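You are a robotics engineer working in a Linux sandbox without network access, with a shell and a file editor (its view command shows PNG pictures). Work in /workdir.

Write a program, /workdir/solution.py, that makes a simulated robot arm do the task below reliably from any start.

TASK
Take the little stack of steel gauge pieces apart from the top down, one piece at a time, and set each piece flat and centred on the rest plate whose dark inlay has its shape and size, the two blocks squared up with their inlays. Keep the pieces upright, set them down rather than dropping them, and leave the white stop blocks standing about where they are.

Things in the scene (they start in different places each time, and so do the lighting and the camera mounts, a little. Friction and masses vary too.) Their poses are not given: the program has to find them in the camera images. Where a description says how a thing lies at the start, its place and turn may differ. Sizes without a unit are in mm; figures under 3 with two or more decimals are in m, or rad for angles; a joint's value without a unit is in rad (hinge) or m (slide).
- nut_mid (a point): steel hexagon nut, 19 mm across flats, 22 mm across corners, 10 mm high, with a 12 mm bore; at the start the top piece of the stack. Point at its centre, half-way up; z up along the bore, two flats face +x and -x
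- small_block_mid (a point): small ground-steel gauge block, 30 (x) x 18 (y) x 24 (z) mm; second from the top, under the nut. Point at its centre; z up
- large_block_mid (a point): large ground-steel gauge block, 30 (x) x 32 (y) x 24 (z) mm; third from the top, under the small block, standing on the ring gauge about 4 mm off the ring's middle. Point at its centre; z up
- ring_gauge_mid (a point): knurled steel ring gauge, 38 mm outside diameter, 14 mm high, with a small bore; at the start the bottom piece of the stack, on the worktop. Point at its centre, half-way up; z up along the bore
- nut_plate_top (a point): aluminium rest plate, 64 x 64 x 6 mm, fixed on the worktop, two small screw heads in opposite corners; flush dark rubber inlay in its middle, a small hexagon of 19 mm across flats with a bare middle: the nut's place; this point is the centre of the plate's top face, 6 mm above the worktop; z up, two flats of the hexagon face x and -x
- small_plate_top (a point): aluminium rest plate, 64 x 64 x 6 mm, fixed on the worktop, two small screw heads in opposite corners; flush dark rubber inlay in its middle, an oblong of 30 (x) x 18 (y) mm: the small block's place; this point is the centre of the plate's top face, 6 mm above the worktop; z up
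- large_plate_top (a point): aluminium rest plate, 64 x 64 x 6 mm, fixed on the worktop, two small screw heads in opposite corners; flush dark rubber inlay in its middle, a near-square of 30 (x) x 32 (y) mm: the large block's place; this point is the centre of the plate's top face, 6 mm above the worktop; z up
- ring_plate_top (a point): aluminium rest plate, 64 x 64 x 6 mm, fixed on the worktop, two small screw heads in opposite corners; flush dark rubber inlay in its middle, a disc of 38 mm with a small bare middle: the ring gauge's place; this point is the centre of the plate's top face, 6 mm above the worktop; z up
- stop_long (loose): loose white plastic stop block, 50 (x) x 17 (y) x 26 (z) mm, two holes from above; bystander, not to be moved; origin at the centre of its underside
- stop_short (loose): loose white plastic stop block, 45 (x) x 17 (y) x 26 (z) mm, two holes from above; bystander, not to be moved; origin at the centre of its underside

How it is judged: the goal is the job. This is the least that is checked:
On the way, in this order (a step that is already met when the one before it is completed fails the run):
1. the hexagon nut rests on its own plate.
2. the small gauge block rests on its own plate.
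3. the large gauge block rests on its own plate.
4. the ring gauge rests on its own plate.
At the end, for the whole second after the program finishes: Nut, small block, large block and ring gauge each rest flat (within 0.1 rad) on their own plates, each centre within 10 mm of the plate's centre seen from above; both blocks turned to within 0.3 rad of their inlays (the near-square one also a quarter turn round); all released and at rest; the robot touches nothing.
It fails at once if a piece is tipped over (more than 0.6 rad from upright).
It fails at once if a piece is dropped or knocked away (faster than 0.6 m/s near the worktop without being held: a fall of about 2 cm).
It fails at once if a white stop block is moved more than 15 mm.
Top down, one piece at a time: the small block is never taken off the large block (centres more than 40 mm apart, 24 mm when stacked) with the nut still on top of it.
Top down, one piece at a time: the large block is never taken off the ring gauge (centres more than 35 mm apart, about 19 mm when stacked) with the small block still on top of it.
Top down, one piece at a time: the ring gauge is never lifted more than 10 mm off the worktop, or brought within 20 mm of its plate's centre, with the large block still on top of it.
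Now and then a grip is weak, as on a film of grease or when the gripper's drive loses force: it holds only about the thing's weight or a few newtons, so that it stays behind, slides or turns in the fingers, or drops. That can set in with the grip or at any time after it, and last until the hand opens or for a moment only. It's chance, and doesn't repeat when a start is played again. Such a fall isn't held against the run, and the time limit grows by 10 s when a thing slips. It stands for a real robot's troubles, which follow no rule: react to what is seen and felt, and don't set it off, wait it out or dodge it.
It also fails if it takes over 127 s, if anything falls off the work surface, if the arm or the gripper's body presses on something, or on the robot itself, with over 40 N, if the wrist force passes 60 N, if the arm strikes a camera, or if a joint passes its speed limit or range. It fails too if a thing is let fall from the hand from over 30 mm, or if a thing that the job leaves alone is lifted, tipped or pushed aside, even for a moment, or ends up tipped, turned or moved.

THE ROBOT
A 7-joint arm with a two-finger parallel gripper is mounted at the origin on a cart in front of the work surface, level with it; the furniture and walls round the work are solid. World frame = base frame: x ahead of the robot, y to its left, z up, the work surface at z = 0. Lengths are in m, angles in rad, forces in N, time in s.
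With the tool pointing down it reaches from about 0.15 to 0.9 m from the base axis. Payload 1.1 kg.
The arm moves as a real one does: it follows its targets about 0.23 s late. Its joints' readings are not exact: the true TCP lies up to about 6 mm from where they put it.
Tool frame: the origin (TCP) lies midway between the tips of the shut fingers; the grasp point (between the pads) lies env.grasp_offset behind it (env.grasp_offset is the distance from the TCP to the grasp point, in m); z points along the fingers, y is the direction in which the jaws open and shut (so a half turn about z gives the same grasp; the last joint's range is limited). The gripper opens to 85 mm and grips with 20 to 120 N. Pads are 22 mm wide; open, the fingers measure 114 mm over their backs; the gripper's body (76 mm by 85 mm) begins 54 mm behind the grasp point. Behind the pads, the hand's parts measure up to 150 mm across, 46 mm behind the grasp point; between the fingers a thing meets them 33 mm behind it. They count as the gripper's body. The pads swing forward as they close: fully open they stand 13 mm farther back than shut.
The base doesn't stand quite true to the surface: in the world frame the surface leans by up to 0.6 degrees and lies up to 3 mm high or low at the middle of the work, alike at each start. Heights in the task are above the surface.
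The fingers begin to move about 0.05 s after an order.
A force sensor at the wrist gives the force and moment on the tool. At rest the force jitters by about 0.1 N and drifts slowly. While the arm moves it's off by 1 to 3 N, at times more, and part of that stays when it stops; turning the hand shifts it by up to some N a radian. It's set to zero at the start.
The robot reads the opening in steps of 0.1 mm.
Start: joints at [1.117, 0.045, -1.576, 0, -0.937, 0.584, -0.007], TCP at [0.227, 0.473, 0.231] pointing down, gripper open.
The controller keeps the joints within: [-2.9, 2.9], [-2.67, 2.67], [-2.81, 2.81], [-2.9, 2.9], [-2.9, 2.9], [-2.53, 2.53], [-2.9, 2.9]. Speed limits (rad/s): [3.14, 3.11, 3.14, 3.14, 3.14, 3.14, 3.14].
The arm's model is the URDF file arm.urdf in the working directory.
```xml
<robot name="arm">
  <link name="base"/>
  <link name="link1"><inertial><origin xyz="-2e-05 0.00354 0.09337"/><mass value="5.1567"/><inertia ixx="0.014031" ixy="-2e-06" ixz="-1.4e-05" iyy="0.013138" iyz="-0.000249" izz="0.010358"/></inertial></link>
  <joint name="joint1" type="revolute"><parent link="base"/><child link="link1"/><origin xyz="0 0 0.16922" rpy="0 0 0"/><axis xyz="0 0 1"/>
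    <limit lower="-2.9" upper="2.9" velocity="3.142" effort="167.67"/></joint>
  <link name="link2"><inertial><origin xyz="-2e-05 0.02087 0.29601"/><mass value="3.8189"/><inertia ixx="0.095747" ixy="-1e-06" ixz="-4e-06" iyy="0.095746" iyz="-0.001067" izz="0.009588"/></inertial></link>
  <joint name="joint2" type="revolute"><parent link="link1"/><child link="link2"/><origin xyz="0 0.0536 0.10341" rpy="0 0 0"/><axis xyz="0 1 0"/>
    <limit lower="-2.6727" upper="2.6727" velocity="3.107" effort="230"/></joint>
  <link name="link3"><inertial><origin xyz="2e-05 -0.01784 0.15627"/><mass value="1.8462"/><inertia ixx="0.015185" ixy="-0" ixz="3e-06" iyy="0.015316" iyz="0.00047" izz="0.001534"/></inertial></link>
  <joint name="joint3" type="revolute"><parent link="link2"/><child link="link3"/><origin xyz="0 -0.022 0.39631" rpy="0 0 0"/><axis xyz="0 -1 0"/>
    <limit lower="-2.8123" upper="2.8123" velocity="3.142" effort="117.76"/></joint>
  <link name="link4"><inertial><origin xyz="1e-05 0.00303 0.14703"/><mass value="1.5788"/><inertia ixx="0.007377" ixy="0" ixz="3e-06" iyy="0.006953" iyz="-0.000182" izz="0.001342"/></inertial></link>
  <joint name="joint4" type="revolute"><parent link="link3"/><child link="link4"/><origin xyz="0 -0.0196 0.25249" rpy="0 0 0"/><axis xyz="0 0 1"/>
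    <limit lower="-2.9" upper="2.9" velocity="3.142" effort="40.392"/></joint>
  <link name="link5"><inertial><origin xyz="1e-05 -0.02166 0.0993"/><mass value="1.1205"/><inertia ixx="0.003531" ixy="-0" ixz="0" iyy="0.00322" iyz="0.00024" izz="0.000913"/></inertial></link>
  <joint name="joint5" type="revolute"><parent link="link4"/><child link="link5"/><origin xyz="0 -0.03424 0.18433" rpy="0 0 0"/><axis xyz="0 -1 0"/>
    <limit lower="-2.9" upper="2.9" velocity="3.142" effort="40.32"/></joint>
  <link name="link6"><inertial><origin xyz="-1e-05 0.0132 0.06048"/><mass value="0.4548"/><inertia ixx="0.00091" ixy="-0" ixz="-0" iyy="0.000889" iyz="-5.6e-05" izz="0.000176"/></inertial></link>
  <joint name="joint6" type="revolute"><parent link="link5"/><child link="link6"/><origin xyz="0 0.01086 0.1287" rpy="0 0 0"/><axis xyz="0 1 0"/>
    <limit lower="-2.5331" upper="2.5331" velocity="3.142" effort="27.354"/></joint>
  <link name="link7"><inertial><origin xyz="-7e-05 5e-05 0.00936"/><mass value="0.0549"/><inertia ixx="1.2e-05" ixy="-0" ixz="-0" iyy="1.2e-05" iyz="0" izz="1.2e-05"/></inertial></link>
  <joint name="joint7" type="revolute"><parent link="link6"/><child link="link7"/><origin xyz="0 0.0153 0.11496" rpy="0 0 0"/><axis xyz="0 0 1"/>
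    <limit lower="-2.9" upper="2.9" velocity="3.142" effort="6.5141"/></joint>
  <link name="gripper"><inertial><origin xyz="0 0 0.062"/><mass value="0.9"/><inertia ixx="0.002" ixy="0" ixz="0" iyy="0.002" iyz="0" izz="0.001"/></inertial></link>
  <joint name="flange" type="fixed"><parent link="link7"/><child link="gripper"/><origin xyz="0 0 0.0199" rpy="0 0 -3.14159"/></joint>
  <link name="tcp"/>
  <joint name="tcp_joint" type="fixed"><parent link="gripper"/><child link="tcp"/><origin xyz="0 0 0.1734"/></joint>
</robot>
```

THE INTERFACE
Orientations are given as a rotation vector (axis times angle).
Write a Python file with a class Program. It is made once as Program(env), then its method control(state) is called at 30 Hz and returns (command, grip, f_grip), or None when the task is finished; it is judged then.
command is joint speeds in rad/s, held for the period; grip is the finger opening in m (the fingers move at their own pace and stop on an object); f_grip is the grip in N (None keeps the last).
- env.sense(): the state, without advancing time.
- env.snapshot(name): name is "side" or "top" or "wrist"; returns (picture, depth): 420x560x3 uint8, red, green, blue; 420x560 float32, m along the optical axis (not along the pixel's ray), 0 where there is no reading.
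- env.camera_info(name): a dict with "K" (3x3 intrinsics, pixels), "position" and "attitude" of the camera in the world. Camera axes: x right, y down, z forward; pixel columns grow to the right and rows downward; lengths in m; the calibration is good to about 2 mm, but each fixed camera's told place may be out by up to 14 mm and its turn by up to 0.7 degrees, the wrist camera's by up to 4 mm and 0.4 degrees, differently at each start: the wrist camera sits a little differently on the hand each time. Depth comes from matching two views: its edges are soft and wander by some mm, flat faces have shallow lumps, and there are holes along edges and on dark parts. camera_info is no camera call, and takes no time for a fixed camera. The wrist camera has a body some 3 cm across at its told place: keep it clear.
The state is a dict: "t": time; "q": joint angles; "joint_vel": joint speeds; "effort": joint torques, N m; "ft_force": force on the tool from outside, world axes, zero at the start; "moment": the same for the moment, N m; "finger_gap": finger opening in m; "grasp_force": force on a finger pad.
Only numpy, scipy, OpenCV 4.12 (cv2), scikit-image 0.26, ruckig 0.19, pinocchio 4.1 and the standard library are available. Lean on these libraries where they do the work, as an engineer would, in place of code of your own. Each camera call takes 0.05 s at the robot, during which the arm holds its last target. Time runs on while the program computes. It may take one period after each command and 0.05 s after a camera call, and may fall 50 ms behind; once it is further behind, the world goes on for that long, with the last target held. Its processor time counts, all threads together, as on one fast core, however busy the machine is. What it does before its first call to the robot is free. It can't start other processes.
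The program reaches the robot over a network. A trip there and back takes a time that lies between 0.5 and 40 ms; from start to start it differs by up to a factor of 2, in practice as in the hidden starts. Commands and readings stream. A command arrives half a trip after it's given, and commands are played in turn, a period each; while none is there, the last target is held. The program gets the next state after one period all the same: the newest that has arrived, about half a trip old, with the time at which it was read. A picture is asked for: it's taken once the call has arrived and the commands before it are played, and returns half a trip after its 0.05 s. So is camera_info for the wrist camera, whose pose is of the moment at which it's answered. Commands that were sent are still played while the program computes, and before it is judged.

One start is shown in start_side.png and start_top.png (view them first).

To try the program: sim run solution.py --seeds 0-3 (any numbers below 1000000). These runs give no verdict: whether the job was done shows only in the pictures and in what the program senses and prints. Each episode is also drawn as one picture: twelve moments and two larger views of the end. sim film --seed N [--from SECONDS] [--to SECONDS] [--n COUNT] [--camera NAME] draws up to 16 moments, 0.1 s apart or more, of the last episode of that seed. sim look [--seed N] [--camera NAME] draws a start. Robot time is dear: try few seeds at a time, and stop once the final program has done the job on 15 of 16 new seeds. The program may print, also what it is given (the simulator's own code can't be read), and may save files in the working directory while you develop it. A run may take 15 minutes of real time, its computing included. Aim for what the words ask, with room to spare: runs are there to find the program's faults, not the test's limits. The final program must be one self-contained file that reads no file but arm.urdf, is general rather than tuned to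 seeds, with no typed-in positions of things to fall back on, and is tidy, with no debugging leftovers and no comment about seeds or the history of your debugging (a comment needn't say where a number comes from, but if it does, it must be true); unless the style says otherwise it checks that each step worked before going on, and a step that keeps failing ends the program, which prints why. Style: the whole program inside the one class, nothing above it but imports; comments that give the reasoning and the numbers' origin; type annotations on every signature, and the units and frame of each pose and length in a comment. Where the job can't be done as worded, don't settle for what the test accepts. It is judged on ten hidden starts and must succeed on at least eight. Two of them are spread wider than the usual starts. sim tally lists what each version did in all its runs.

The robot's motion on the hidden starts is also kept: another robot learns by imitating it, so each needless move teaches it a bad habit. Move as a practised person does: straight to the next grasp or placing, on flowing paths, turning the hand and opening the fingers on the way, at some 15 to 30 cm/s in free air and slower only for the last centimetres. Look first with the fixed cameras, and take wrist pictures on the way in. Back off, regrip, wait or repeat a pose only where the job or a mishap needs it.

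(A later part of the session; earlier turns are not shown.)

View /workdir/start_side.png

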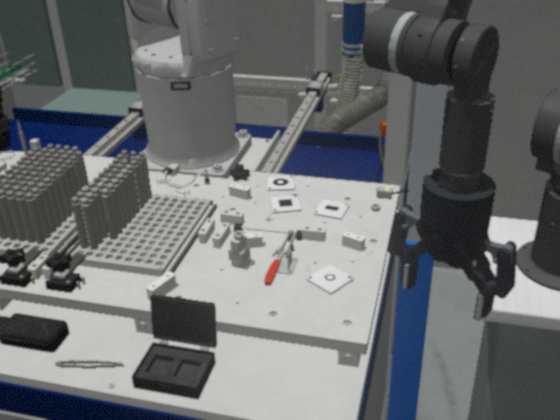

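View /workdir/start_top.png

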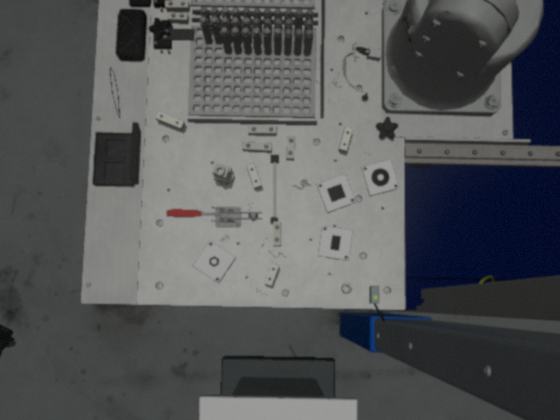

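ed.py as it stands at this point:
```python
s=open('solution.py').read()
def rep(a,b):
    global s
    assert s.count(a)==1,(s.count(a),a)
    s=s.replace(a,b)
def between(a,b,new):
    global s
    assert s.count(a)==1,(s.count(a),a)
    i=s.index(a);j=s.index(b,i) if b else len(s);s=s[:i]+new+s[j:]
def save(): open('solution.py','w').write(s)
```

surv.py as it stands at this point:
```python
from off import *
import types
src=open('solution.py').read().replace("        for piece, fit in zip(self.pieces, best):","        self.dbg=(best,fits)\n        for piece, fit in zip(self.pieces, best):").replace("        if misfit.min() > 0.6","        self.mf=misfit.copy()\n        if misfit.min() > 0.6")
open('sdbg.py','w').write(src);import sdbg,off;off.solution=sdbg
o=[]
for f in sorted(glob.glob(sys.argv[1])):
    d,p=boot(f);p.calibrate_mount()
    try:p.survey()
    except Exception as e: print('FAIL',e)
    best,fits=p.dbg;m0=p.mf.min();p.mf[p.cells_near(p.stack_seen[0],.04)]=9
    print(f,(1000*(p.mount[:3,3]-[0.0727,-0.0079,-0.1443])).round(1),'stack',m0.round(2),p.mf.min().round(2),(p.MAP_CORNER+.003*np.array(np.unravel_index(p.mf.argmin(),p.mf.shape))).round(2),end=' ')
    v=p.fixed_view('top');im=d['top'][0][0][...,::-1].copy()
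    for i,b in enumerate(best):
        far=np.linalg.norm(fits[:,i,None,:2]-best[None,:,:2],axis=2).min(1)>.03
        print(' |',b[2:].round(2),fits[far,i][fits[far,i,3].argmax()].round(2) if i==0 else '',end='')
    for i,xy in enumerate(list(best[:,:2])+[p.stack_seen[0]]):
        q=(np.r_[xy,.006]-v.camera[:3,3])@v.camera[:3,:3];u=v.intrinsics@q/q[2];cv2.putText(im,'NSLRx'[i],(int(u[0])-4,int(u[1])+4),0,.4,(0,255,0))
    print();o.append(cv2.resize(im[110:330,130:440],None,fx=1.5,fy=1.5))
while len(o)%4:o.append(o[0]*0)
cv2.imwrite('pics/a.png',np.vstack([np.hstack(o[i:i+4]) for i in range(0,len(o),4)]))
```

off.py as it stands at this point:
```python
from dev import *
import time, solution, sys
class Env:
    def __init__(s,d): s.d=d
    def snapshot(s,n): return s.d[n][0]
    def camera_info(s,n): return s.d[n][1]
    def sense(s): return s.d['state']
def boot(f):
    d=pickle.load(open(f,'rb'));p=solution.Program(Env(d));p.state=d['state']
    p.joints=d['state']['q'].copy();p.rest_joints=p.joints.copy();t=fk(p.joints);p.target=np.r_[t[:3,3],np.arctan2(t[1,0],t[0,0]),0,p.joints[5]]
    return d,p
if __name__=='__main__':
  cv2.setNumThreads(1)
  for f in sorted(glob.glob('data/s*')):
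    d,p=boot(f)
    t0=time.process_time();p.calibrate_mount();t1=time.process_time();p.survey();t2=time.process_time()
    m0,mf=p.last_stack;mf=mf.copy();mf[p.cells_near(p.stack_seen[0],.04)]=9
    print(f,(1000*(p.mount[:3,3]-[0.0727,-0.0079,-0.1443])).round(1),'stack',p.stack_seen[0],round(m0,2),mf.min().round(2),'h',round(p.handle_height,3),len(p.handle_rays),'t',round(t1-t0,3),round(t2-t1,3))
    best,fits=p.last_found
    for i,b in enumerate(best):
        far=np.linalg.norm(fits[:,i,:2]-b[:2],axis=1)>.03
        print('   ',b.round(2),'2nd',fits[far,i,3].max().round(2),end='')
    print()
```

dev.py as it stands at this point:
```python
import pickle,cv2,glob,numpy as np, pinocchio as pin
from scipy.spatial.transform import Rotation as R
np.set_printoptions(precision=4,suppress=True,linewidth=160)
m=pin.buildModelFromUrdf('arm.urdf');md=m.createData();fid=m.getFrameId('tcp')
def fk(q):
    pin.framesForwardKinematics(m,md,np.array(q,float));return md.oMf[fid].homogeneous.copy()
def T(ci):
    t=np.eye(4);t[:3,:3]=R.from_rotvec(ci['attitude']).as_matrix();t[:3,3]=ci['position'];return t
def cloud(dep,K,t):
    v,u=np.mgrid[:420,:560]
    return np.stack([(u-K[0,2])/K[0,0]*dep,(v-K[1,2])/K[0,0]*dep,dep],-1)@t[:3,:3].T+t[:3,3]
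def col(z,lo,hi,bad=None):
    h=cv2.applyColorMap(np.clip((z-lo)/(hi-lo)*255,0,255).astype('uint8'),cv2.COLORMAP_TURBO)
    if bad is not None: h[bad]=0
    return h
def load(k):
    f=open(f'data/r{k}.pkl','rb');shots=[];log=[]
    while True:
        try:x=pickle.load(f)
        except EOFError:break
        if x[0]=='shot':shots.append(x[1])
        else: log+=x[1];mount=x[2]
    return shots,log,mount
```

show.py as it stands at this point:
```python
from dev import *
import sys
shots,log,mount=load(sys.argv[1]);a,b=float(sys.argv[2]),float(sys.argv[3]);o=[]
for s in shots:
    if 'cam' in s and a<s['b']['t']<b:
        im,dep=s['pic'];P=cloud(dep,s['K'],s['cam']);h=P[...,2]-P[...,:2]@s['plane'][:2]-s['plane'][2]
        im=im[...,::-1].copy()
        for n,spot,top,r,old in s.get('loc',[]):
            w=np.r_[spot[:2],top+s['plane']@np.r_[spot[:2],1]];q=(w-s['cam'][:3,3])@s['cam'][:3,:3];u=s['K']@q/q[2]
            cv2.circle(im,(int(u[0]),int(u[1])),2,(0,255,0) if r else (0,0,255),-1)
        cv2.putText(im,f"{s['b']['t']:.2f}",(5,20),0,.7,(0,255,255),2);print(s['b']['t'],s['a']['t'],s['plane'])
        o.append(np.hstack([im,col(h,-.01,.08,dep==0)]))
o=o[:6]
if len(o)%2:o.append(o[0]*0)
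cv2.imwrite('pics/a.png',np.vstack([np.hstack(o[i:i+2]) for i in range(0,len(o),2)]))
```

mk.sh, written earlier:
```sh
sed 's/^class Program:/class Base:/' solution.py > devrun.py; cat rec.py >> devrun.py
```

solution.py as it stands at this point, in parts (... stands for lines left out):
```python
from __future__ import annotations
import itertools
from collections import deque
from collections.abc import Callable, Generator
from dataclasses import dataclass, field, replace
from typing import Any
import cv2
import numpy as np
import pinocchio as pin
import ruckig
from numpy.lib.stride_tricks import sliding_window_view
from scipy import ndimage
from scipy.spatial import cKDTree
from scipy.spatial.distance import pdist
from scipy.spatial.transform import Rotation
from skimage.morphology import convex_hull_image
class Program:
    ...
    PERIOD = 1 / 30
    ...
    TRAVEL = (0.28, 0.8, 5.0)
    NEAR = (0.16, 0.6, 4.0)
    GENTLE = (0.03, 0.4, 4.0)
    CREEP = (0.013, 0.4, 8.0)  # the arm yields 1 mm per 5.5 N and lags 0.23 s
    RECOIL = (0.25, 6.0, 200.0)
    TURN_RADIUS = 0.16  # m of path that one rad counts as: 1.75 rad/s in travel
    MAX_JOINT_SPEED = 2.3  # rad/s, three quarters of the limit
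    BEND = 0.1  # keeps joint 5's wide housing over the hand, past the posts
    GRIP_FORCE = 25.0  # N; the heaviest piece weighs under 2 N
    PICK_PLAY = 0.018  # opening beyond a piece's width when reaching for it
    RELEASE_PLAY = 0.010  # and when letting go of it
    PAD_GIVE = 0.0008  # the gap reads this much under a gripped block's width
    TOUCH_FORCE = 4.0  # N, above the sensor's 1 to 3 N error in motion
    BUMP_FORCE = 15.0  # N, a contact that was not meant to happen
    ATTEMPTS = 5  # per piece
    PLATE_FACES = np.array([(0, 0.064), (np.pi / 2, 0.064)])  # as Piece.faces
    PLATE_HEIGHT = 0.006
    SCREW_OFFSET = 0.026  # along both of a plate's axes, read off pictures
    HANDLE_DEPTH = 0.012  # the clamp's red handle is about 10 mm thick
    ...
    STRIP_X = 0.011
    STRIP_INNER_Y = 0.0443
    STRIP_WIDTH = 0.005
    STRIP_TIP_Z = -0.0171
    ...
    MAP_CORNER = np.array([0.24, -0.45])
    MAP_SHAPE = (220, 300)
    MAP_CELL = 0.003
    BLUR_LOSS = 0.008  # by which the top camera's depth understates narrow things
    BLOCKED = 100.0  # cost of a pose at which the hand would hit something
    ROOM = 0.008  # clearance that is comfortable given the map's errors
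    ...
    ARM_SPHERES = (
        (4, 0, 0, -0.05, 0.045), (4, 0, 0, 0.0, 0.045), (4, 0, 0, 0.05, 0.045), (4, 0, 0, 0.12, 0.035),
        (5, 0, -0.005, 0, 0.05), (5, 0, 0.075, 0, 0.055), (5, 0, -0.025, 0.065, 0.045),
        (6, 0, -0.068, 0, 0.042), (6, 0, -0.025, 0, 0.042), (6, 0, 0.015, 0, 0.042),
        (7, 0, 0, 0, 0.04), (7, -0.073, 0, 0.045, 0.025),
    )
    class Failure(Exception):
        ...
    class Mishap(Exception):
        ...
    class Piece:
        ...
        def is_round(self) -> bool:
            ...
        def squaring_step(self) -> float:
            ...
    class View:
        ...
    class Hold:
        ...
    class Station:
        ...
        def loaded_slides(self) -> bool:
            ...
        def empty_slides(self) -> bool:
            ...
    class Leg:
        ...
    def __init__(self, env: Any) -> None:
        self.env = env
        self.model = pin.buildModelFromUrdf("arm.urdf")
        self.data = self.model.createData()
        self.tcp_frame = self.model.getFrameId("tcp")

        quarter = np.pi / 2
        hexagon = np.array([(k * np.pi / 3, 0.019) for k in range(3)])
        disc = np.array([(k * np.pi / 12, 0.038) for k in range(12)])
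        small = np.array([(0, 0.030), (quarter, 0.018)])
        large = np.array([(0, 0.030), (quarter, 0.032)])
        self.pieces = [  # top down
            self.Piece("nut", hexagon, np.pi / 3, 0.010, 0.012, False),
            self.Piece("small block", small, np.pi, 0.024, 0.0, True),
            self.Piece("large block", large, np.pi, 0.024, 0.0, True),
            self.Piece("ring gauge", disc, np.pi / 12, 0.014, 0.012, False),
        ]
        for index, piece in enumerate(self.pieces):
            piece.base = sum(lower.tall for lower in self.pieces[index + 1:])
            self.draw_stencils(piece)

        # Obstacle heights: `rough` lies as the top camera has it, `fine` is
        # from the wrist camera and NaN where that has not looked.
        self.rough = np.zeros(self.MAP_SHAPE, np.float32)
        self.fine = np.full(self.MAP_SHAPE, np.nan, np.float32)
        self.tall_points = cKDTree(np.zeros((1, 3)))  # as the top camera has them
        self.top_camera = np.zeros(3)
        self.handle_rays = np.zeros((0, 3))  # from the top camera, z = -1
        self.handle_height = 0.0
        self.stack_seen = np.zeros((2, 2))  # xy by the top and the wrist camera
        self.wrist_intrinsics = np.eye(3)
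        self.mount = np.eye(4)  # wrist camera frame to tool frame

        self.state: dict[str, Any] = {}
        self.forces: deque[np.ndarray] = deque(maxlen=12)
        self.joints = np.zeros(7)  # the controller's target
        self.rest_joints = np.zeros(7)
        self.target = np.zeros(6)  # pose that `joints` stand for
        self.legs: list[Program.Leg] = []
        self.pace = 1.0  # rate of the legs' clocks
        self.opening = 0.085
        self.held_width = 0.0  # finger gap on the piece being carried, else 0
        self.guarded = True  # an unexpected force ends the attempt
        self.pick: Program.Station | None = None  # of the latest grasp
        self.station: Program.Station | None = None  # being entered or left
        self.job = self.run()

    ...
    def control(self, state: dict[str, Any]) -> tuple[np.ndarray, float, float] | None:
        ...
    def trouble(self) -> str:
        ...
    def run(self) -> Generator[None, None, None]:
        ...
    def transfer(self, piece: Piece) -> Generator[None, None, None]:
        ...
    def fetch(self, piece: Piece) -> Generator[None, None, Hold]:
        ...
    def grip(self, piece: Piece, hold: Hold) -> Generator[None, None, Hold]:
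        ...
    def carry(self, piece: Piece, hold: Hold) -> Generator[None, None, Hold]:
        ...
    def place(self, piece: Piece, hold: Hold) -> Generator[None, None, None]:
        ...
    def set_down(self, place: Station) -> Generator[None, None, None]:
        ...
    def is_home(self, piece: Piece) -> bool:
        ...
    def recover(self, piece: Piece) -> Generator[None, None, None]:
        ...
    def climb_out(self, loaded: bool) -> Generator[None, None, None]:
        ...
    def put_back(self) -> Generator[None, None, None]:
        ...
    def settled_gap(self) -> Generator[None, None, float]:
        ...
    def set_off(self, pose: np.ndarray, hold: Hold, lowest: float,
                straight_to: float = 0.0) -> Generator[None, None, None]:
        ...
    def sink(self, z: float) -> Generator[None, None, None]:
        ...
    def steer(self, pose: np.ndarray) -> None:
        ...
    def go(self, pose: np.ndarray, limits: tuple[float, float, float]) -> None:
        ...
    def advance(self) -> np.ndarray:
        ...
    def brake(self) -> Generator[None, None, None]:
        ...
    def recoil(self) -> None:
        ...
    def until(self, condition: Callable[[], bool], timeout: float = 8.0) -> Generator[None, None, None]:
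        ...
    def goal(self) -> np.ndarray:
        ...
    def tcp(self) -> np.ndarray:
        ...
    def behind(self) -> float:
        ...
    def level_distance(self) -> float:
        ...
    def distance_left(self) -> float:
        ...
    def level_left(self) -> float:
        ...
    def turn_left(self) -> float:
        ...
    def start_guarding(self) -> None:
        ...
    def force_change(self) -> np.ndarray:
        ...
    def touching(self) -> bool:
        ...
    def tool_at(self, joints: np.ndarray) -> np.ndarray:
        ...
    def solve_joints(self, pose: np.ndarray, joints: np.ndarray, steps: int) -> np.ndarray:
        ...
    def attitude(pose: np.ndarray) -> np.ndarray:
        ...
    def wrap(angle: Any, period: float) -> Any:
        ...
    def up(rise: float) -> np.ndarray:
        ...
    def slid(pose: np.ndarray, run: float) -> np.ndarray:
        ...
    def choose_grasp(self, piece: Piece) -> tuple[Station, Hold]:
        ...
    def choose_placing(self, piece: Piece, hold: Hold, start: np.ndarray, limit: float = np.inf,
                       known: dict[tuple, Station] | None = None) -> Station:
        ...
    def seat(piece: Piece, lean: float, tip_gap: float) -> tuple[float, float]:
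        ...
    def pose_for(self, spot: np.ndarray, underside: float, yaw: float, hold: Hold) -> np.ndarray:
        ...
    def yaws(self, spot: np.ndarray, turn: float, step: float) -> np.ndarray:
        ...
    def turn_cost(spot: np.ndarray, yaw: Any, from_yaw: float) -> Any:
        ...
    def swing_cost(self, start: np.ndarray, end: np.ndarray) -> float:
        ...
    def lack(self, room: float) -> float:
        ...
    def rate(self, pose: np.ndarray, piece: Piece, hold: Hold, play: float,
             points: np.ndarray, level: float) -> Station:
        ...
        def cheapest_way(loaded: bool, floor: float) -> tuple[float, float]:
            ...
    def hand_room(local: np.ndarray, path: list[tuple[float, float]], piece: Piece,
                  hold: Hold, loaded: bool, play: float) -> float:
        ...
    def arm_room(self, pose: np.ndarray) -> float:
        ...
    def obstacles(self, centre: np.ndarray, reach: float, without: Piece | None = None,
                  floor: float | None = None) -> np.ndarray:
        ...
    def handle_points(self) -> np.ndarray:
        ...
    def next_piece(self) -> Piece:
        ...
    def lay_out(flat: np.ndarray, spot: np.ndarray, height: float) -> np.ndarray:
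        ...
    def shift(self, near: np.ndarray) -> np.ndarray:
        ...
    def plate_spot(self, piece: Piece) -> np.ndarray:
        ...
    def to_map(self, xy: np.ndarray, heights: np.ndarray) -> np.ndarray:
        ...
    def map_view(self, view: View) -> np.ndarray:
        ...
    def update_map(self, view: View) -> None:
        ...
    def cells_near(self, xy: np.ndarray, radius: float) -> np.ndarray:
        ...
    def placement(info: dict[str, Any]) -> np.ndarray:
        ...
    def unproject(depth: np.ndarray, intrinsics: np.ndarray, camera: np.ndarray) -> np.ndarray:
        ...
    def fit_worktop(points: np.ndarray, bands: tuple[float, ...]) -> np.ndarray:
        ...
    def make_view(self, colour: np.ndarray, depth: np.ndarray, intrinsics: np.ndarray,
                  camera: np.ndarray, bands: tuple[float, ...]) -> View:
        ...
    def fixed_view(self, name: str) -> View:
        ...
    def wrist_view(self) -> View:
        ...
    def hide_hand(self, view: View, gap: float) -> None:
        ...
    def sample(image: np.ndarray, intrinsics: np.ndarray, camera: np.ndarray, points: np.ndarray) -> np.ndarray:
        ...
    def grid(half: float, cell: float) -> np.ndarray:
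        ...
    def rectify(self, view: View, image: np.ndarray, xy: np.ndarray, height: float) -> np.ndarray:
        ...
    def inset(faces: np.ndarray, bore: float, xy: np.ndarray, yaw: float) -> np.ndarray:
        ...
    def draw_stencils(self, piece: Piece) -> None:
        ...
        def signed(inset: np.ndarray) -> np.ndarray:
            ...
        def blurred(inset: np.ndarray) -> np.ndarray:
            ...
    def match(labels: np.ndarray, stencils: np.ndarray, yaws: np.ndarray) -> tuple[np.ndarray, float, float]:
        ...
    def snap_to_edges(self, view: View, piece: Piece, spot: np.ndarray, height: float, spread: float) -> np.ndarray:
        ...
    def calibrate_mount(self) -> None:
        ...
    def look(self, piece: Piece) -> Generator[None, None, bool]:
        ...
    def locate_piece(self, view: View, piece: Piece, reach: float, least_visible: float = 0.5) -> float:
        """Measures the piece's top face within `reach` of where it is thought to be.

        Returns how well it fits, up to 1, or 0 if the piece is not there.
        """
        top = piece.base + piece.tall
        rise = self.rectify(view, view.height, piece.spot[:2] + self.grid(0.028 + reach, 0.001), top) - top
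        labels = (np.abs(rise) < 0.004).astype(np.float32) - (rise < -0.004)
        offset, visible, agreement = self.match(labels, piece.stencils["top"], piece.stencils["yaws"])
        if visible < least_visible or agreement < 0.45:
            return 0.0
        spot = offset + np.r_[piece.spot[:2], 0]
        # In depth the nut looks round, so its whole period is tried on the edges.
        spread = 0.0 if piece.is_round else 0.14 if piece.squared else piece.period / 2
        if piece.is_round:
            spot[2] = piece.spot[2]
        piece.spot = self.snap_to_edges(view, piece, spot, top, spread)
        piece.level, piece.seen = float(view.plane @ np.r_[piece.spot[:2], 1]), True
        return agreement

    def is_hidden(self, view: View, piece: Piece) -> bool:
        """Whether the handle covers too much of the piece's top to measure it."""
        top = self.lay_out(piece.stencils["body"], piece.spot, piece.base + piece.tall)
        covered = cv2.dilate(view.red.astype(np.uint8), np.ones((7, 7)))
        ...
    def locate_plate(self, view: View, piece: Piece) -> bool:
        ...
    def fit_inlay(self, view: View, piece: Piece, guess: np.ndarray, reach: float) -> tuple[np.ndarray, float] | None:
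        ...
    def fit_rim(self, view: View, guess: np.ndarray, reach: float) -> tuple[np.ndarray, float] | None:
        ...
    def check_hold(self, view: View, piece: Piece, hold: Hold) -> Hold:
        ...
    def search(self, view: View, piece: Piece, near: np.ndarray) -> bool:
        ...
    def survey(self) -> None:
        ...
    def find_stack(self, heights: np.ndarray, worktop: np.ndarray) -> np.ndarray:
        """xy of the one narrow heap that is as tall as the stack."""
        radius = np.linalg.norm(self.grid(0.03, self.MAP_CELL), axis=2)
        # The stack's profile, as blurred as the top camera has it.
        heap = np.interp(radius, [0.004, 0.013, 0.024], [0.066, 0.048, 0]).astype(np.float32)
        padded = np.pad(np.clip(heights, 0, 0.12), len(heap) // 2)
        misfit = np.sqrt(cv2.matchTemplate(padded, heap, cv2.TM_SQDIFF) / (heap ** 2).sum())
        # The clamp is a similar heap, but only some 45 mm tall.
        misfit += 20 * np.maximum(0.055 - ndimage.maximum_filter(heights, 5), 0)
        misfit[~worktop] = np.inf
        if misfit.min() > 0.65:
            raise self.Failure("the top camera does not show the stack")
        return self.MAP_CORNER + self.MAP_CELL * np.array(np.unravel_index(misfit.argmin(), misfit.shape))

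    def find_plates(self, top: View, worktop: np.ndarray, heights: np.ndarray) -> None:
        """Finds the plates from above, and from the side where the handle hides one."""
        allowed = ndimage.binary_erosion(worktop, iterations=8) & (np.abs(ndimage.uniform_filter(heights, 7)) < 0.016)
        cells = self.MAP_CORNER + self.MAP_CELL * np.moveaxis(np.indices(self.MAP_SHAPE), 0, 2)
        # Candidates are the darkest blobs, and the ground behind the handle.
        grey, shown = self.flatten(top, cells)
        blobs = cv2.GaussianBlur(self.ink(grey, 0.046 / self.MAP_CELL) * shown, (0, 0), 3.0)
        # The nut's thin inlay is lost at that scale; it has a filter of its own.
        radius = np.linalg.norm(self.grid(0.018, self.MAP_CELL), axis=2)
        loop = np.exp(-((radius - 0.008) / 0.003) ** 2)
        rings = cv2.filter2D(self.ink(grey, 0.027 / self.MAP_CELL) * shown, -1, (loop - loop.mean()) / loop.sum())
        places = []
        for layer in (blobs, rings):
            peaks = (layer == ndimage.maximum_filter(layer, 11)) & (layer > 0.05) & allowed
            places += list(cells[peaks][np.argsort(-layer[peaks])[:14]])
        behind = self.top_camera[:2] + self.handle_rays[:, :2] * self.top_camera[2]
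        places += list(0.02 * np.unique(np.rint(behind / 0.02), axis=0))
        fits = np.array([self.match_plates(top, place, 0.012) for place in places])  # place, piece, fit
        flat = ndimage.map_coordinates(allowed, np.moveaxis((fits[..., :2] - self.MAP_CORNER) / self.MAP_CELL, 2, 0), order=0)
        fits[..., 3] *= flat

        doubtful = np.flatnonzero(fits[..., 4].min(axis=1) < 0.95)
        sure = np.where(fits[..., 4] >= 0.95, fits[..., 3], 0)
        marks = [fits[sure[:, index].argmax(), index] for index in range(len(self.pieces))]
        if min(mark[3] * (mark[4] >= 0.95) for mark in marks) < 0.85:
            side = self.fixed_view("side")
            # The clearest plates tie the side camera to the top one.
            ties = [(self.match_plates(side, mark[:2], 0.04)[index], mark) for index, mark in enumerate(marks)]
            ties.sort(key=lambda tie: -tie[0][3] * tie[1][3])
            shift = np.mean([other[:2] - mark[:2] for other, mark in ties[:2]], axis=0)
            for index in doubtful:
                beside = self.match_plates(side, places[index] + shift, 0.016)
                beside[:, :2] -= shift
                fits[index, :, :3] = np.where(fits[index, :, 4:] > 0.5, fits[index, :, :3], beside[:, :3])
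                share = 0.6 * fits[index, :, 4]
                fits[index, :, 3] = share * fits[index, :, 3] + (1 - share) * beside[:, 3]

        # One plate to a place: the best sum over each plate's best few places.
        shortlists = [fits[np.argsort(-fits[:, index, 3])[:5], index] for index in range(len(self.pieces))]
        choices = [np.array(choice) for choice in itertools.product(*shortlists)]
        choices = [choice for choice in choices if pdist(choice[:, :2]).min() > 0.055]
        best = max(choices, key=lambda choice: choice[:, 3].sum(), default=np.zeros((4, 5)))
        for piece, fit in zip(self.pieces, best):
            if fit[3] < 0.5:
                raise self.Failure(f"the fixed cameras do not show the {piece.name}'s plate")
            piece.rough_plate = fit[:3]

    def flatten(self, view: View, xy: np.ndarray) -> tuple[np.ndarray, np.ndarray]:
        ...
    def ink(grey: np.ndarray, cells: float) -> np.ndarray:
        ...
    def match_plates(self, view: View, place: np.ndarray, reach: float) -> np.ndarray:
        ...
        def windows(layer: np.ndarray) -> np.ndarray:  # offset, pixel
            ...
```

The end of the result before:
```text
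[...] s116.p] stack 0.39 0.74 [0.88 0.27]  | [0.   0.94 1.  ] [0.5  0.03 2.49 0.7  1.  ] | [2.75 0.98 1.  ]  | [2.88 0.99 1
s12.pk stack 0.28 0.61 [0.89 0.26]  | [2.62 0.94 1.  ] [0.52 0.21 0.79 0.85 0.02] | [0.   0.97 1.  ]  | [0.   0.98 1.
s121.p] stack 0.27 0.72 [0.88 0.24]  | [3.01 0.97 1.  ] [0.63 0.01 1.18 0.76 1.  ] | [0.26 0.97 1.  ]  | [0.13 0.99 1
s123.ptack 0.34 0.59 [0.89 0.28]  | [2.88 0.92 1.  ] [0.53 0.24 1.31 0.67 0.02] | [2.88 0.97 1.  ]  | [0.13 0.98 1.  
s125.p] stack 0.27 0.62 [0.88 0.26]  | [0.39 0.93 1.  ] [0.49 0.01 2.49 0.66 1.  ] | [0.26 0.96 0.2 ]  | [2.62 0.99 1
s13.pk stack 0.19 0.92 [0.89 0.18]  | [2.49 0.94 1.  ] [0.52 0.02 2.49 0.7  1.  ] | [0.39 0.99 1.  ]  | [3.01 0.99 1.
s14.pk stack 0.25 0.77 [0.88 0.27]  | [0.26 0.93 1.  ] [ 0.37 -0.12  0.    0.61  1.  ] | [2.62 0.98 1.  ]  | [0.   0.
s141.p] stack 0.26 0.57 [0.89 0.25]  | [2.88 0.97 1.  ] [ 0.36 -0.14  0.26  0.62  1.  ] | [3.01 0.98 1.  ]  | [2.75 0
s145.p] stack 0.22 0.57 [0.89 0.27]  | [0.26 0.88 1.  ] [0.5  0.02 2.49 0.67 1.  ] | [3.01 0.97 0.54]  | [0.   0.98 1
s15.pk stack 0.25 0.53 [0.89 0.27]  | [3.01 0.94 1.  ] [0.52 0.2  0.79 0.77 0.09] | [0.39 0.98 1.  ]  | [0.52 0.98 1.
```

```bash
cd /workdir; python - <<'E'
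from ed import *
rep("""+ (1 - share) * beside[:, 3]
""","""+ (1 - share) * beside[:, 3]
        else:
            fits[..., 3] = sure
""")
rep("        misfit[~worktop] = np.inf\n","        misfit[~(worktop & self.cells_near(np.zeros(2), 0.85))] = np.inf  # in easy reach\n")
save()
E
OMP_NUM_THREADS=1 python surv.py 'data/s*.pkl' | awk '{printf "%s ", $0 ~ /FAIL/ ? "F":""; for(i=1;i<=NF;i++) if($i=="stack") printf "%s/%s ",$(i+1),$(i+2)}'; python - <<'E'
from off import *
for f in ('data/s101.pkl','data/s125.pkl','data/s145.pkl','data/s04.pkl'):
    d,p=boot(f);p.survey();ref=np.array([k.rough_plate for k in p.pieces]);i=np.linalg.norm(ref[:,:2]-[.52,.21],axis=1).argmin()
    d,p=boot(f);v=p.fixed_view('top');q=(np.r_[ref[i,:2],.006]-v.camera[:3,3])@v.camera[:3,:3];u=(v.intrinsics@q/q[2]).astype(int)
    im=d['top'][0][0];c=np.median(im[v.red],0);im[u[1]-5:u[1]+7,u[0]-10:u[0]+20]=c
    t=time.process_time();p.survey();print(f,i,(np.array([k.rough_plate for k in p.pieces])-ref).ravel().round(3),time.process_time()-t)
E
sh mk.sh; cat > sum.sh <<'E'
grep -E '^seed.*(ran|stop)|peaks|attempt|Giving|All four|moved|ERR|DOWN|GRIP|Trace|Error|slow|pads|file' out.txt | sed -E 's/ \[[^]]*\] d \[[^]]*\]//; s/\(forces.*limit\)//' | cut -c1-170
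E
sim run devrun.py --seeds 101,125,145,106 > out.txt; sh sum.sh
```

```text
 0.25/0.98  0.38/0.97  0.28/1.03  0.36/1.03  0.3/0.97  0.24/1.01  0.18/1.06  0.25/1.04  0.25/0.94  0.36/1.14  0.23/1.08  0.27/1.06  0.32/0.91  0.24/1.03  0.24/1.01  0.28/1.14  0.39/0.87  0.28/1.07  0.27/0.98  0.34/0.88  0.27/1.04  0.19/1.16  0.25/1.02  0.26/1.07  0.22/1.07  0.25/1.0 data/s101.pkl 0 [0. 0. 0. 0. 0. 0. 0. 0. 0. 0. 0. 0.] 2.04387215
data/s125.pkl 1 [0. 0. 0. 0. 0. 0. 0. 0. 0. 0. 0. 0.] 2.424806536
data/s145.pkl 1 [ 0.     0.     0.    -0.005  0.     0.     0.     0.     0.     0.     0.     0.   ] 2.390660022999999
data/s04.pkl 2 [ 0.     0.     0.     0.     0.     0.    -0.002 -0.002  0.     0.     0.     0.   ] 2.432181162999999
seed 101: ran (30.98 s, 1.29 s of it while the program computed)
  peaks : {'wrist_N': 15.18, 'joint_speed': 0.48}
    file 33474
    4.38 GRIP nut 0.0165 lean -0.7 yaw 0.576 off [0.6 0.3 1.2] [0.7 0.2 5.3]
    7.32 DOWN [ 0.9 -0.3  0.2] yaw 0.0524 cost 0.75 True True
    8.18 piece nut False [1.   0.21] lev -0.0041 ERR [ 0.    0.   -6.62]
    nut, attempt 1: it is not seen sitting properly on its plate
    9.64 piece nut True [1.   0.88] lev -0.0035 ERR [ 0.81  0.23 -2.47]
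    11.97 GRIP small block 0.0295 lean 0.0 yaw 0.3927 off [1.1 0.3 1.4] [-0.8  0.2 10.8]
    15.59 DOWN [ 0.7 -0.5 -0.2] yaw -1.344 cost 0.1 False False
    16.12 piece small block True [0.91 0.93] lev -0.005 ERR [ 0.5 -0.5  0. ]
    19.23 GRIP large block 0.0315 lean 0.0 yaw -1.309 off [1.  0.3 1.3] [-1.9 -0.9 11.4]
    22.42 DOWN [ 0.9  0.  -0.2] yaw -1.4749 cost 0.66 False False
    22.95 piece large block True [0.97 0.92] lev -0.0041 ERR [1.   0.   1.57]
    25.58 GRIP ring gauge 0.0362 lean 0.0 yaw -1.274 off [1.1 0.3 1.3] [-0.8 -0.4 15.1]
    28.67 DOWN [ 0.8 -0.4  0. ] yaw -1.274 cost 0.08 False False
    29.20 piece ring gauge True [1.   0.93] lev -0.0034 ERR [ 1.   -1.   -5.86]
    All four pieces rest on their plates.
    slow [(0.0, 1.21), (2.7, 0.21), (3.3, 0.14)]
seed 125: ran (33.8 s, 1.13 s of it while the program computed)
  peaks : {'wrist_N': 13.85, 'joint_speed': 0.5}
    file 35991
    4.22 GRIP nut 0.0178 lean 0.0 yaw 0.8552 off [0.8 0.  1.2] [-0.8  0.1  7.8]
    7.58 DOWN [ 0.9 -0.2 -0.2] yaw 0.8552 cost 0.09 False False
    8.12 piece nut True [1.   0.87] lev -0.0051 ERR [ 1.    0.   -0.06]
    11.22 GRIP small block 0.0174 lean -0.7 yaw 1.2131 off [0.7 0.2 1.2] [-0.5  0.2  2.7]
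    small block, attempt 1: it slipped out of the fingers
    15.43 GRIP small block 0.0172 lean -0.7 yaw 1.1781 off [0.6 0.1 1.4] [0.1 0.9 2.8]
    18.12 DOWN [0.7 0.2 1.3] yaw 0.2968 cost 0.88 True True
    18.95 piece small block True [0.95 0.66] lev -0.0043 ERR [ 9.5   4.   -0.01]
    small block, attempt 2: it is not seen sitting properly on its plate
    20.41 piece small block True [0.96 0.82] lev -0.0032 ERR [ 1.65  0.15 -0.  ]
    22.71 GRIP large block 0.0295 lean 0.0 yaw -0.5236 off [1.1 0.2 1.4] [-1.8 -0.1 10. ]
    25.46 DOWN [ 0.9 -0.5 -0.1] yaw -0.5586 cost 0.51 False False
    25.99 piece large block True [1.   0.94] lev -0.0026 ERR [ 1.5 -0.5 -1.6]
    28.37 GRIP ring gauge 0.0362 lean 0.0 yaw -0.5236 off [1.  0.6 1.3] [-1.5  0.2 13.5]
    31.48 DOWN [ 0.8 -0.3  0.1] yaw -0.5236 cost 0.0 False False
    32.02 piece ring gauge True [1.   0.92] lev -0.0045 ERR [ 0.5   0.   -2.36]
    All four pieces rest on their plates.
    slow [(0.0, 1.02), (8.1, 0.1), (13.6, 0.17)]
seed 145: ran (34.01 s, 0.82 s of it while the program computed)
  peaks : {'wrist_N': 16.98, 'joint_speed': 0.44}
    file 34004
    3.61 GRIP nut 0.018 lean 0.0 yaw 0.288 off [0.7 0.6 1.3] [-0.6 -0.3  7.5]
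    6.93 DOWN [ 1.  -0.1  0. ] yaw 0.288 cost 0.01 False False
    7.47 piece nut True [1.   0.93] lev -0.0038 ERR [1.   0.   0.55]
    10.49 GRIP small block 0.0174 lean -0.45 yaw -0.3927 off [0.6 0.3 1.3] [ 0.7 -0.1  5.7]
    13.54 DOWN [ 0.9 -0.3  0.1] yaw -0.0959 cost 1.25 True True
    14.44 piece small block True [0.97 0.81] lev -0.0038 ERR [2.   1.   0.03]
    16.91 GRIP large block 0.0315 lean 0.0 yaw -0.5586 off [1.  0.5 1.4] [-1.9 -1.  12.7]
    20.80 DOWN [ 0.7 -0.5 -0.4] yaw -0.0 cost 0.01 False False
    21.33 piece large block True [1.   0.96] lev -0.0049 ERR [ 1.   -0.5   3.14]
    24.60 GRIP ring gauge 0.0361 lean 0.0 yaw -0.035 off [0.9 0.6 1.4] [-0.9 -1.1 16.1]
    ring gauge, attempt 1: it slipped out of the fingers
    28.00 GRIP ring gauge 0.0359 lean 0.0 yaw -0.0 off [1.2 0.6 1.4] [-0.6 -0.8 17.2]
    31.69 DOWN [ 0.7 -0.5  0.1] yaw 0.0 cost 0.01 False False
    32.23 piece ring gauge True [1.   0.92] lev -0.0036 ERR [-1.5  -0.5  -5.89]
    All four pieces rest on their plates.
    slow [(0.0, 1.06)]
seed 106: ran (29.04 s, 0.33 s of it while the program computed)
  peaks : {'wrist_N': 14.56, 'joint_speed': 0.26}
    file 32312
    3.28 GRIP nut 0.0178 lean 0.0 yaw 0.7243 off [0.8 0.4 1.4] [-0.7 -0.1  7.8]
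    6.53 DOWN [ 0.9 -0.1  0. ] yaw 0.7243 cost 0.06 False False
    7.07 piece nut True [1.   0.89] lev -0.0033 ERR [ 2.5  3.  -2.1]
    9.81 GRIP small block 0.0295 lean 0.0 yaw 0.7504 off [1.  0.3 1.4] [-0.7 -0.3 11.4]
    13.62 DOWN [ 0.7 -0.4  0.1] yaw 1.0472 cost 0.15 False False
    14.16 piece small block True [0.92 0.94] lev -0.0038 ERR [-0.5 -1.   0. ]
    17.23 GRIP large block 0.0295 lean 0.0 yaw 0.8463 off [1.  0.3 1.4] [-0.9 -0.7 11.3]
    20.15 DOWN [0.8 0.1 0.1] yaw 1.0122 cost 0.06 False False
    20.68 piece large block True [0.91 0.97] lev -0.003 ERR [0.5 0.  0. ]
    23.14 GRIP ring gauge 0.0362 lean 0.0 yaw 0.8463 off [1.1 0.4 1.4] [-0.3 -1.4 14.4]
    26.73 DOWN [ 0.8 -0.1 -0.2] yaw 0.8463 cost 0.08 False False
    27.26 piece ring gauge True [1.   0.92] lev -0.0046 ERR [ 1.5  -1.   -2.56]
    All four pieces rest on their plates.
    slow [(0.0, 0.54)]
```

```bash
cd /workdir; python - <<'E'
from ed import *
between("        top = piece.base + piece.tall\n        rise","        # In depth the nut looks round",'''        top = piece.base + piece.tall
        xy = piece.spot[:2] + self.grid(0.028 + reach, 0.001)
        face, below = top, 0.004  # what lies that far under the face is off it
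        sight = view.camera[:3, 3] - np.r_[piece.spot[:2], top]
        slant = np.linalg.norm(sight[:2]) / sight[2]
        if slant > 0.7:
            # Seen aslant, 4 mm of wall would widen the face by more than the
            # edges can take back: find the face's exact height and cut closer.
            heights = self.rectify(view, view.height, xy, top)
            heights = heights[np.abs(heights - top) < 0.004]
            if len(heights):
                face, below = float(np.percentile(heights, 70)), max(0.002 / slant, 0.0015)
        rise = self.rectify(view, view.height, xy, face) - face
        labels = ((rise > -below) & (rise < 0.004)).astype(np.float32) - (rise < -below)
        offset, visible, agreement = self.match(labels, piece.stencils["top"], piece.stencils["yaws"])
        if visible < least_visible or agreement < 0.45:
            return 0.0
        spot = offset + np.r_[piece.spot[:2], 0]
''')
between("            ties = [(self.match_plates","            for index in doubtful",'''            clearest = np.argsort(-sure.max(axis=0))[:2]
            ties = [self.match_plates(side, marks[index][:2], 0.04)[index] for index in clearest]
            shift = np.average([tie[:2] - marks[index][:2] for tie, index in zip(ties, clearest)], axis=0,
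                               weights=[max(tie[3], 0.1) ** 8 for tie in ties])  # one may be hidden from there
''')
rep("""        behind = self.top_camera""","""        places = [place for index, place in enumerate(places)
                  if all(np.abs(place - other).max() > 0.007 for other in places[:index])]
        behind = self.top_camera""")
rep("""        self.env = env
""","""        self.env = env
        cv2.setNumThreads(1)  # all threads' time counts, so more would only add overhead
""")
save()
E
cat > t2.py <<'E'
from dev import *
import solution,sys
for k in sys.argv[1:]:
    shots,log,mount=load(k);p=solution.Program(None);p.mount=mount
    for s in shots:
        if 'cam' not in s: continue
        v=p.make_view(*s['pic'],s['K'],s['cam'],(.004,.003,.002));p.held_width=s['held'];p.hide_hand(v,s['b']['finger_gap'])
        for n,spot,top,r,old in s.get('loc',[])[:1]:
            if top==.006: continue
            pc=[x for x in p.pieces if x.name==n][0];pc.spot=old.copy();pc.base=top-pc.tall
            sg=v.camera[:3,3]-np.r_[old[:2],top];sl=np.linalg.norm(sg[:2])/sg[2]
            if sl>.7:
                a=p.locate_piece(v,pc,.015);print(k,s['b']['t'],n,round(top,3),'slant',sl.round(2),'was',round(r,2),((spot-old)[:2]*1e3).round(1),'now',round(a,2),((pc.spot-old)[:2]*1e3).round(1),pc.spot[2].round(2),'hidden',p.is_hidden(v,pc))
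E
python t2.py 33474 35991 34004 35797; awk '/^seed 101/,/^seed 125/' out.txt | head -24;  awk '/^seed 106/,0' out.txt | head -18; python show.py 35991 9.5 21
```

View /workdir/pics/a.png

```text
33474 2.0167 nut 0.072 slant 1.31 was 0.0 [0. 0.] now 0.0 [0. 0.] 0.0 hidden False
33474 2.6 nut 0.072 slant 1.11 was 0.8 [-2.5  5. ] now 0.87 [-2.5  3.5] 0.05 hidden False
33474 3.1833 nut 0.072 slant 1.1 was 0.71 [ 1. -2.] now 0.86 [ 1.  -2.5] 0.08 hidden False
33474 8.1833 nut 0.016 slant 2.74 was 0.0 [0. 0.] now 0.54 [0.  0.5] 0.6 hidden False
35991 2.0083 nut 0.072 slant 1.2 was 0.0 [0. 0.] now 0.0 [0. 0.] 0.0 hidden False
35991 2.5583 nut 0.072 slant 0.77 was 0.73 [11.5  8. ] now 0.62 [11.5  8. ] 0.3 hidden False
35991 9.9167 small block 0.062 slant 1.03 was 0.93 [0.5 1. ] now 0.84 [0.5 0.5] 1.18 hidden False
35991 18.95 small block 0.03 slant 3.37 was 0.66 [9.5 4. ] now 0.92 [1.  1.5] 0.3 hidden False
34004 0.925 nut 0.072 slant 1.07 was 0.0 [0. 0.] now 0.0 [0. 0.] 0.0 hidden False
34004 1.9417 nut 0.072 slant 0.73 was 0.59 [ 7.5 -6. ] now 0.62 [ 7.5 -6.5] 0.86 hidden False
34004 9.275 small block 0.062 slant 0.92 was 0.93 [ 2.  -1.5] now 0.83 [ 2.  -1.5] 2.75 hidden False
34004 14.4417 small block 0.03 slant 1.85 was 0.81 [2. 1.] now 0.83 [0. 1.] 3.05 hidden False
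35797 2.4833 nut 0.072 slant 1.1 was 0 [0. 0.] now 0.0 [0. 0.] 0.0 hidden False
35797 15.675 large block 0.038 slant 0.84 was 1 [0.5 0.5] now 0.84 [0.5 0.5] 1.54 hidden False
35797 15.925 large block 0.038 slant 0.83 was 1 [0. 0.] now 0.85 [0. 0.] 4.69 hidden False
35797 21.7583 large block 0.03 slant 1.68 was 1 [2. 0.] now 0.87 [1.5 0. ] 2.98 hidden False
seed 101: ran (30.98 s, 1.29 s of it while the program computed)
  peaks (forces smoothed over 0.04 s; joint_speed as a share of its limit): {'wrist_N': 15.18, 'joint_speed': 0.48}
  printed:
    file 33474
    2.02 piece nut False [0.402 0.141 0.   ] d [0. 0. 0.] [ 1. -1.] lev 0.0
    2.60 piece nut True [ 0.3995  0.146  -0.0524] d [-2.5   5.   -0.05] [0.96 0.8 ] lev -0.0022
    2.60 piece small block True [0.3985 0.146  1.8235] d [-1.    0.    1.88] [0.61 0.92] lev -0.0022
    3.18 piece nut True [0.4005 0.144  0.0524] d [ 1.  -2.   0.1] [0.96 0.71] lev -0.0029
    3.18 piece small block True [0.4005 0.144  1.9285] d [ 2.  -2.   0.1] [0.61 0.85] lev -0.0029
    4.38 GRIP nut 0.0165 lean -0.7 yaw 0.576 off [0.6 0.3 1.2] [0.7 0.2 5.3]
    5.58  plate nut True d [1.5 5.  0. ] [0.99 0.95] lev -0.0041
    7.32 DOWN [ 0.9 -0.3  0.2] yaw 0.0524 cost 0.75 True True
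    8.18 piece nut False [ 0.533   0.222  -3.6128] d [0. 0. 0.] [1.   0.21] lev -0.0041 ERR [ 0.    0.   -6.62]
    nut, attempt 1: it is not seen sitting properly on its plate
    9.64 piece nut True [0.5338 0.2222 0.5411] d [-3.   -2.    0.54] [1.   0.88] lev -0.0035 ERR [ 0.81  0.23 -2.47]
    9.64 piece nut False [0.621 0.309 0.   ] d [0. 0. 0.] [0.8 0.1] lev -0.0041
    10.76 piece small block True [0.4005 0.144  1.9635] d [0.   0.   0.03] [0.95 0.92] lev -0.0017
    10.76 piece large block True [0.4015 0.144  0.2968] d [ 1.    0.   -1.63] [0.35 0.77] lev -0.0017
    11.97 GRIP small block 0.0295 lean 0.0 yaw 0.3927 off [1.1 0.3 1.4] [-0.8  0.2 10.8]
    14.04  plate small block True d [ 0.5  -5.5  -0.04] [1.   0.96] lev -0.0048
    15.59 DOWN [ 0.7 -0.5 -0.2] yaw -1.344 cost 0.1 False False
    16.12 piece small block True [ 0.5788 -0.2065  0.2268] d [ 0.5  -0.5   3.14] [0.91 0.93] lev -0.005 ERR [ 0.5 -0.5  0. ]
    18.01 piece large block True [0.401  0.144  1.8326] d [-0.5   0.    1.54] [0.99 0.93] lev -0.0015
    18.01 piece ring gauge False [0.4015 0.144  0.2968] d [0. 0. 0.] [0.13 0.57] lev -0.0022
seed 106: ran (29.04 s, 0.33 s of it while the program computed)
  peaks (forces smoothed over 0.04 s; joint_speed as a share of its limit): {'wrist_N': 14.56, 'joint_speed': 0.26}
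  printed:
    file 32312
    1.12 piece nut False [0.402 0.174 0.   ] d [0. 0. 0.] [ 0.59 -1.  ] lev 0.0
    1.71 piece nut True [0.4035 0.183  0.2269] d [1.5  9.   0.23] [0.99 0.71] lev -0.0005
    1.71 piece small block True [0.403  0.182  2.3212] d [-0.5  -1.    2.09] [0.5  0.94] lev -0.0005
    2.17 piece nut True [0.4055 0.1805 0.2007] d [ 2.   -2.5  -0.03] [0.96 0.74] lev -0.0008
    2.17 piece small block True [0.4055 0.1795 2.3212] d [ 2.5 -2.5  0. ] [0.53 0.79] lev -0.0008
    3.28 GRIP nut 0.0178 lean 0.0 yaw 0.7243 off [0.8 0.4 1.4] [-0.7 -0.1  7.8]
    5.05  plate nut True d [1.5 0.5 0. ] [0.99 0.93] lev -0.0031
    6.53 DOWN [ 0.9 -0.1  0. ] yaw 0.7243 cost 0.06 False False
    7.07 piece nut True [ 0.5485 -0.0775  0.6458] d [2.5  3.   3.59] [1.   0.89] lev -0.0033 ERR [ 2.5  3.  -2.1]
    8.59 piece small block True [0.405  0.1795 2.3212] d [-0.5  0.   0. ] [0.97 0.94] lev -0.0007
    8.59 piece large block True [0.4055 0.1805 3.9879] d [0.   1.   1.67] [0.28 0.9 ] lev -0.0007
    9.81 GRIP small block 0.0295 lean 0.0 yaw 0.7504 off [1.  0.3 1.4] [-0.7 -0.3 11.4]
    12.11  plate small block True d [ 0.5 -1.5 -0. ] [1.   0.97] lev -0.0037
    13.62 DOWN [ 0.7 -0.4  0.1] yaw 1.0472 cost 0.15 False False
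9.9167 9.9667 [ 0.0007  0.0015 -0.0035]
13.5917 13.6417 [-0.0019  0.0021 -0.0015]
13.75 13.8 [-0.0032  0.0025 -0.0007]
16.7 16.75 [-0.0019 -0.0012 -0.0027]
18.95 19.0083 [-0.0035 -0.0019 -0.002 ]
20.4083 20.4583 [-0.0038  0.0023 -0.0017]
```

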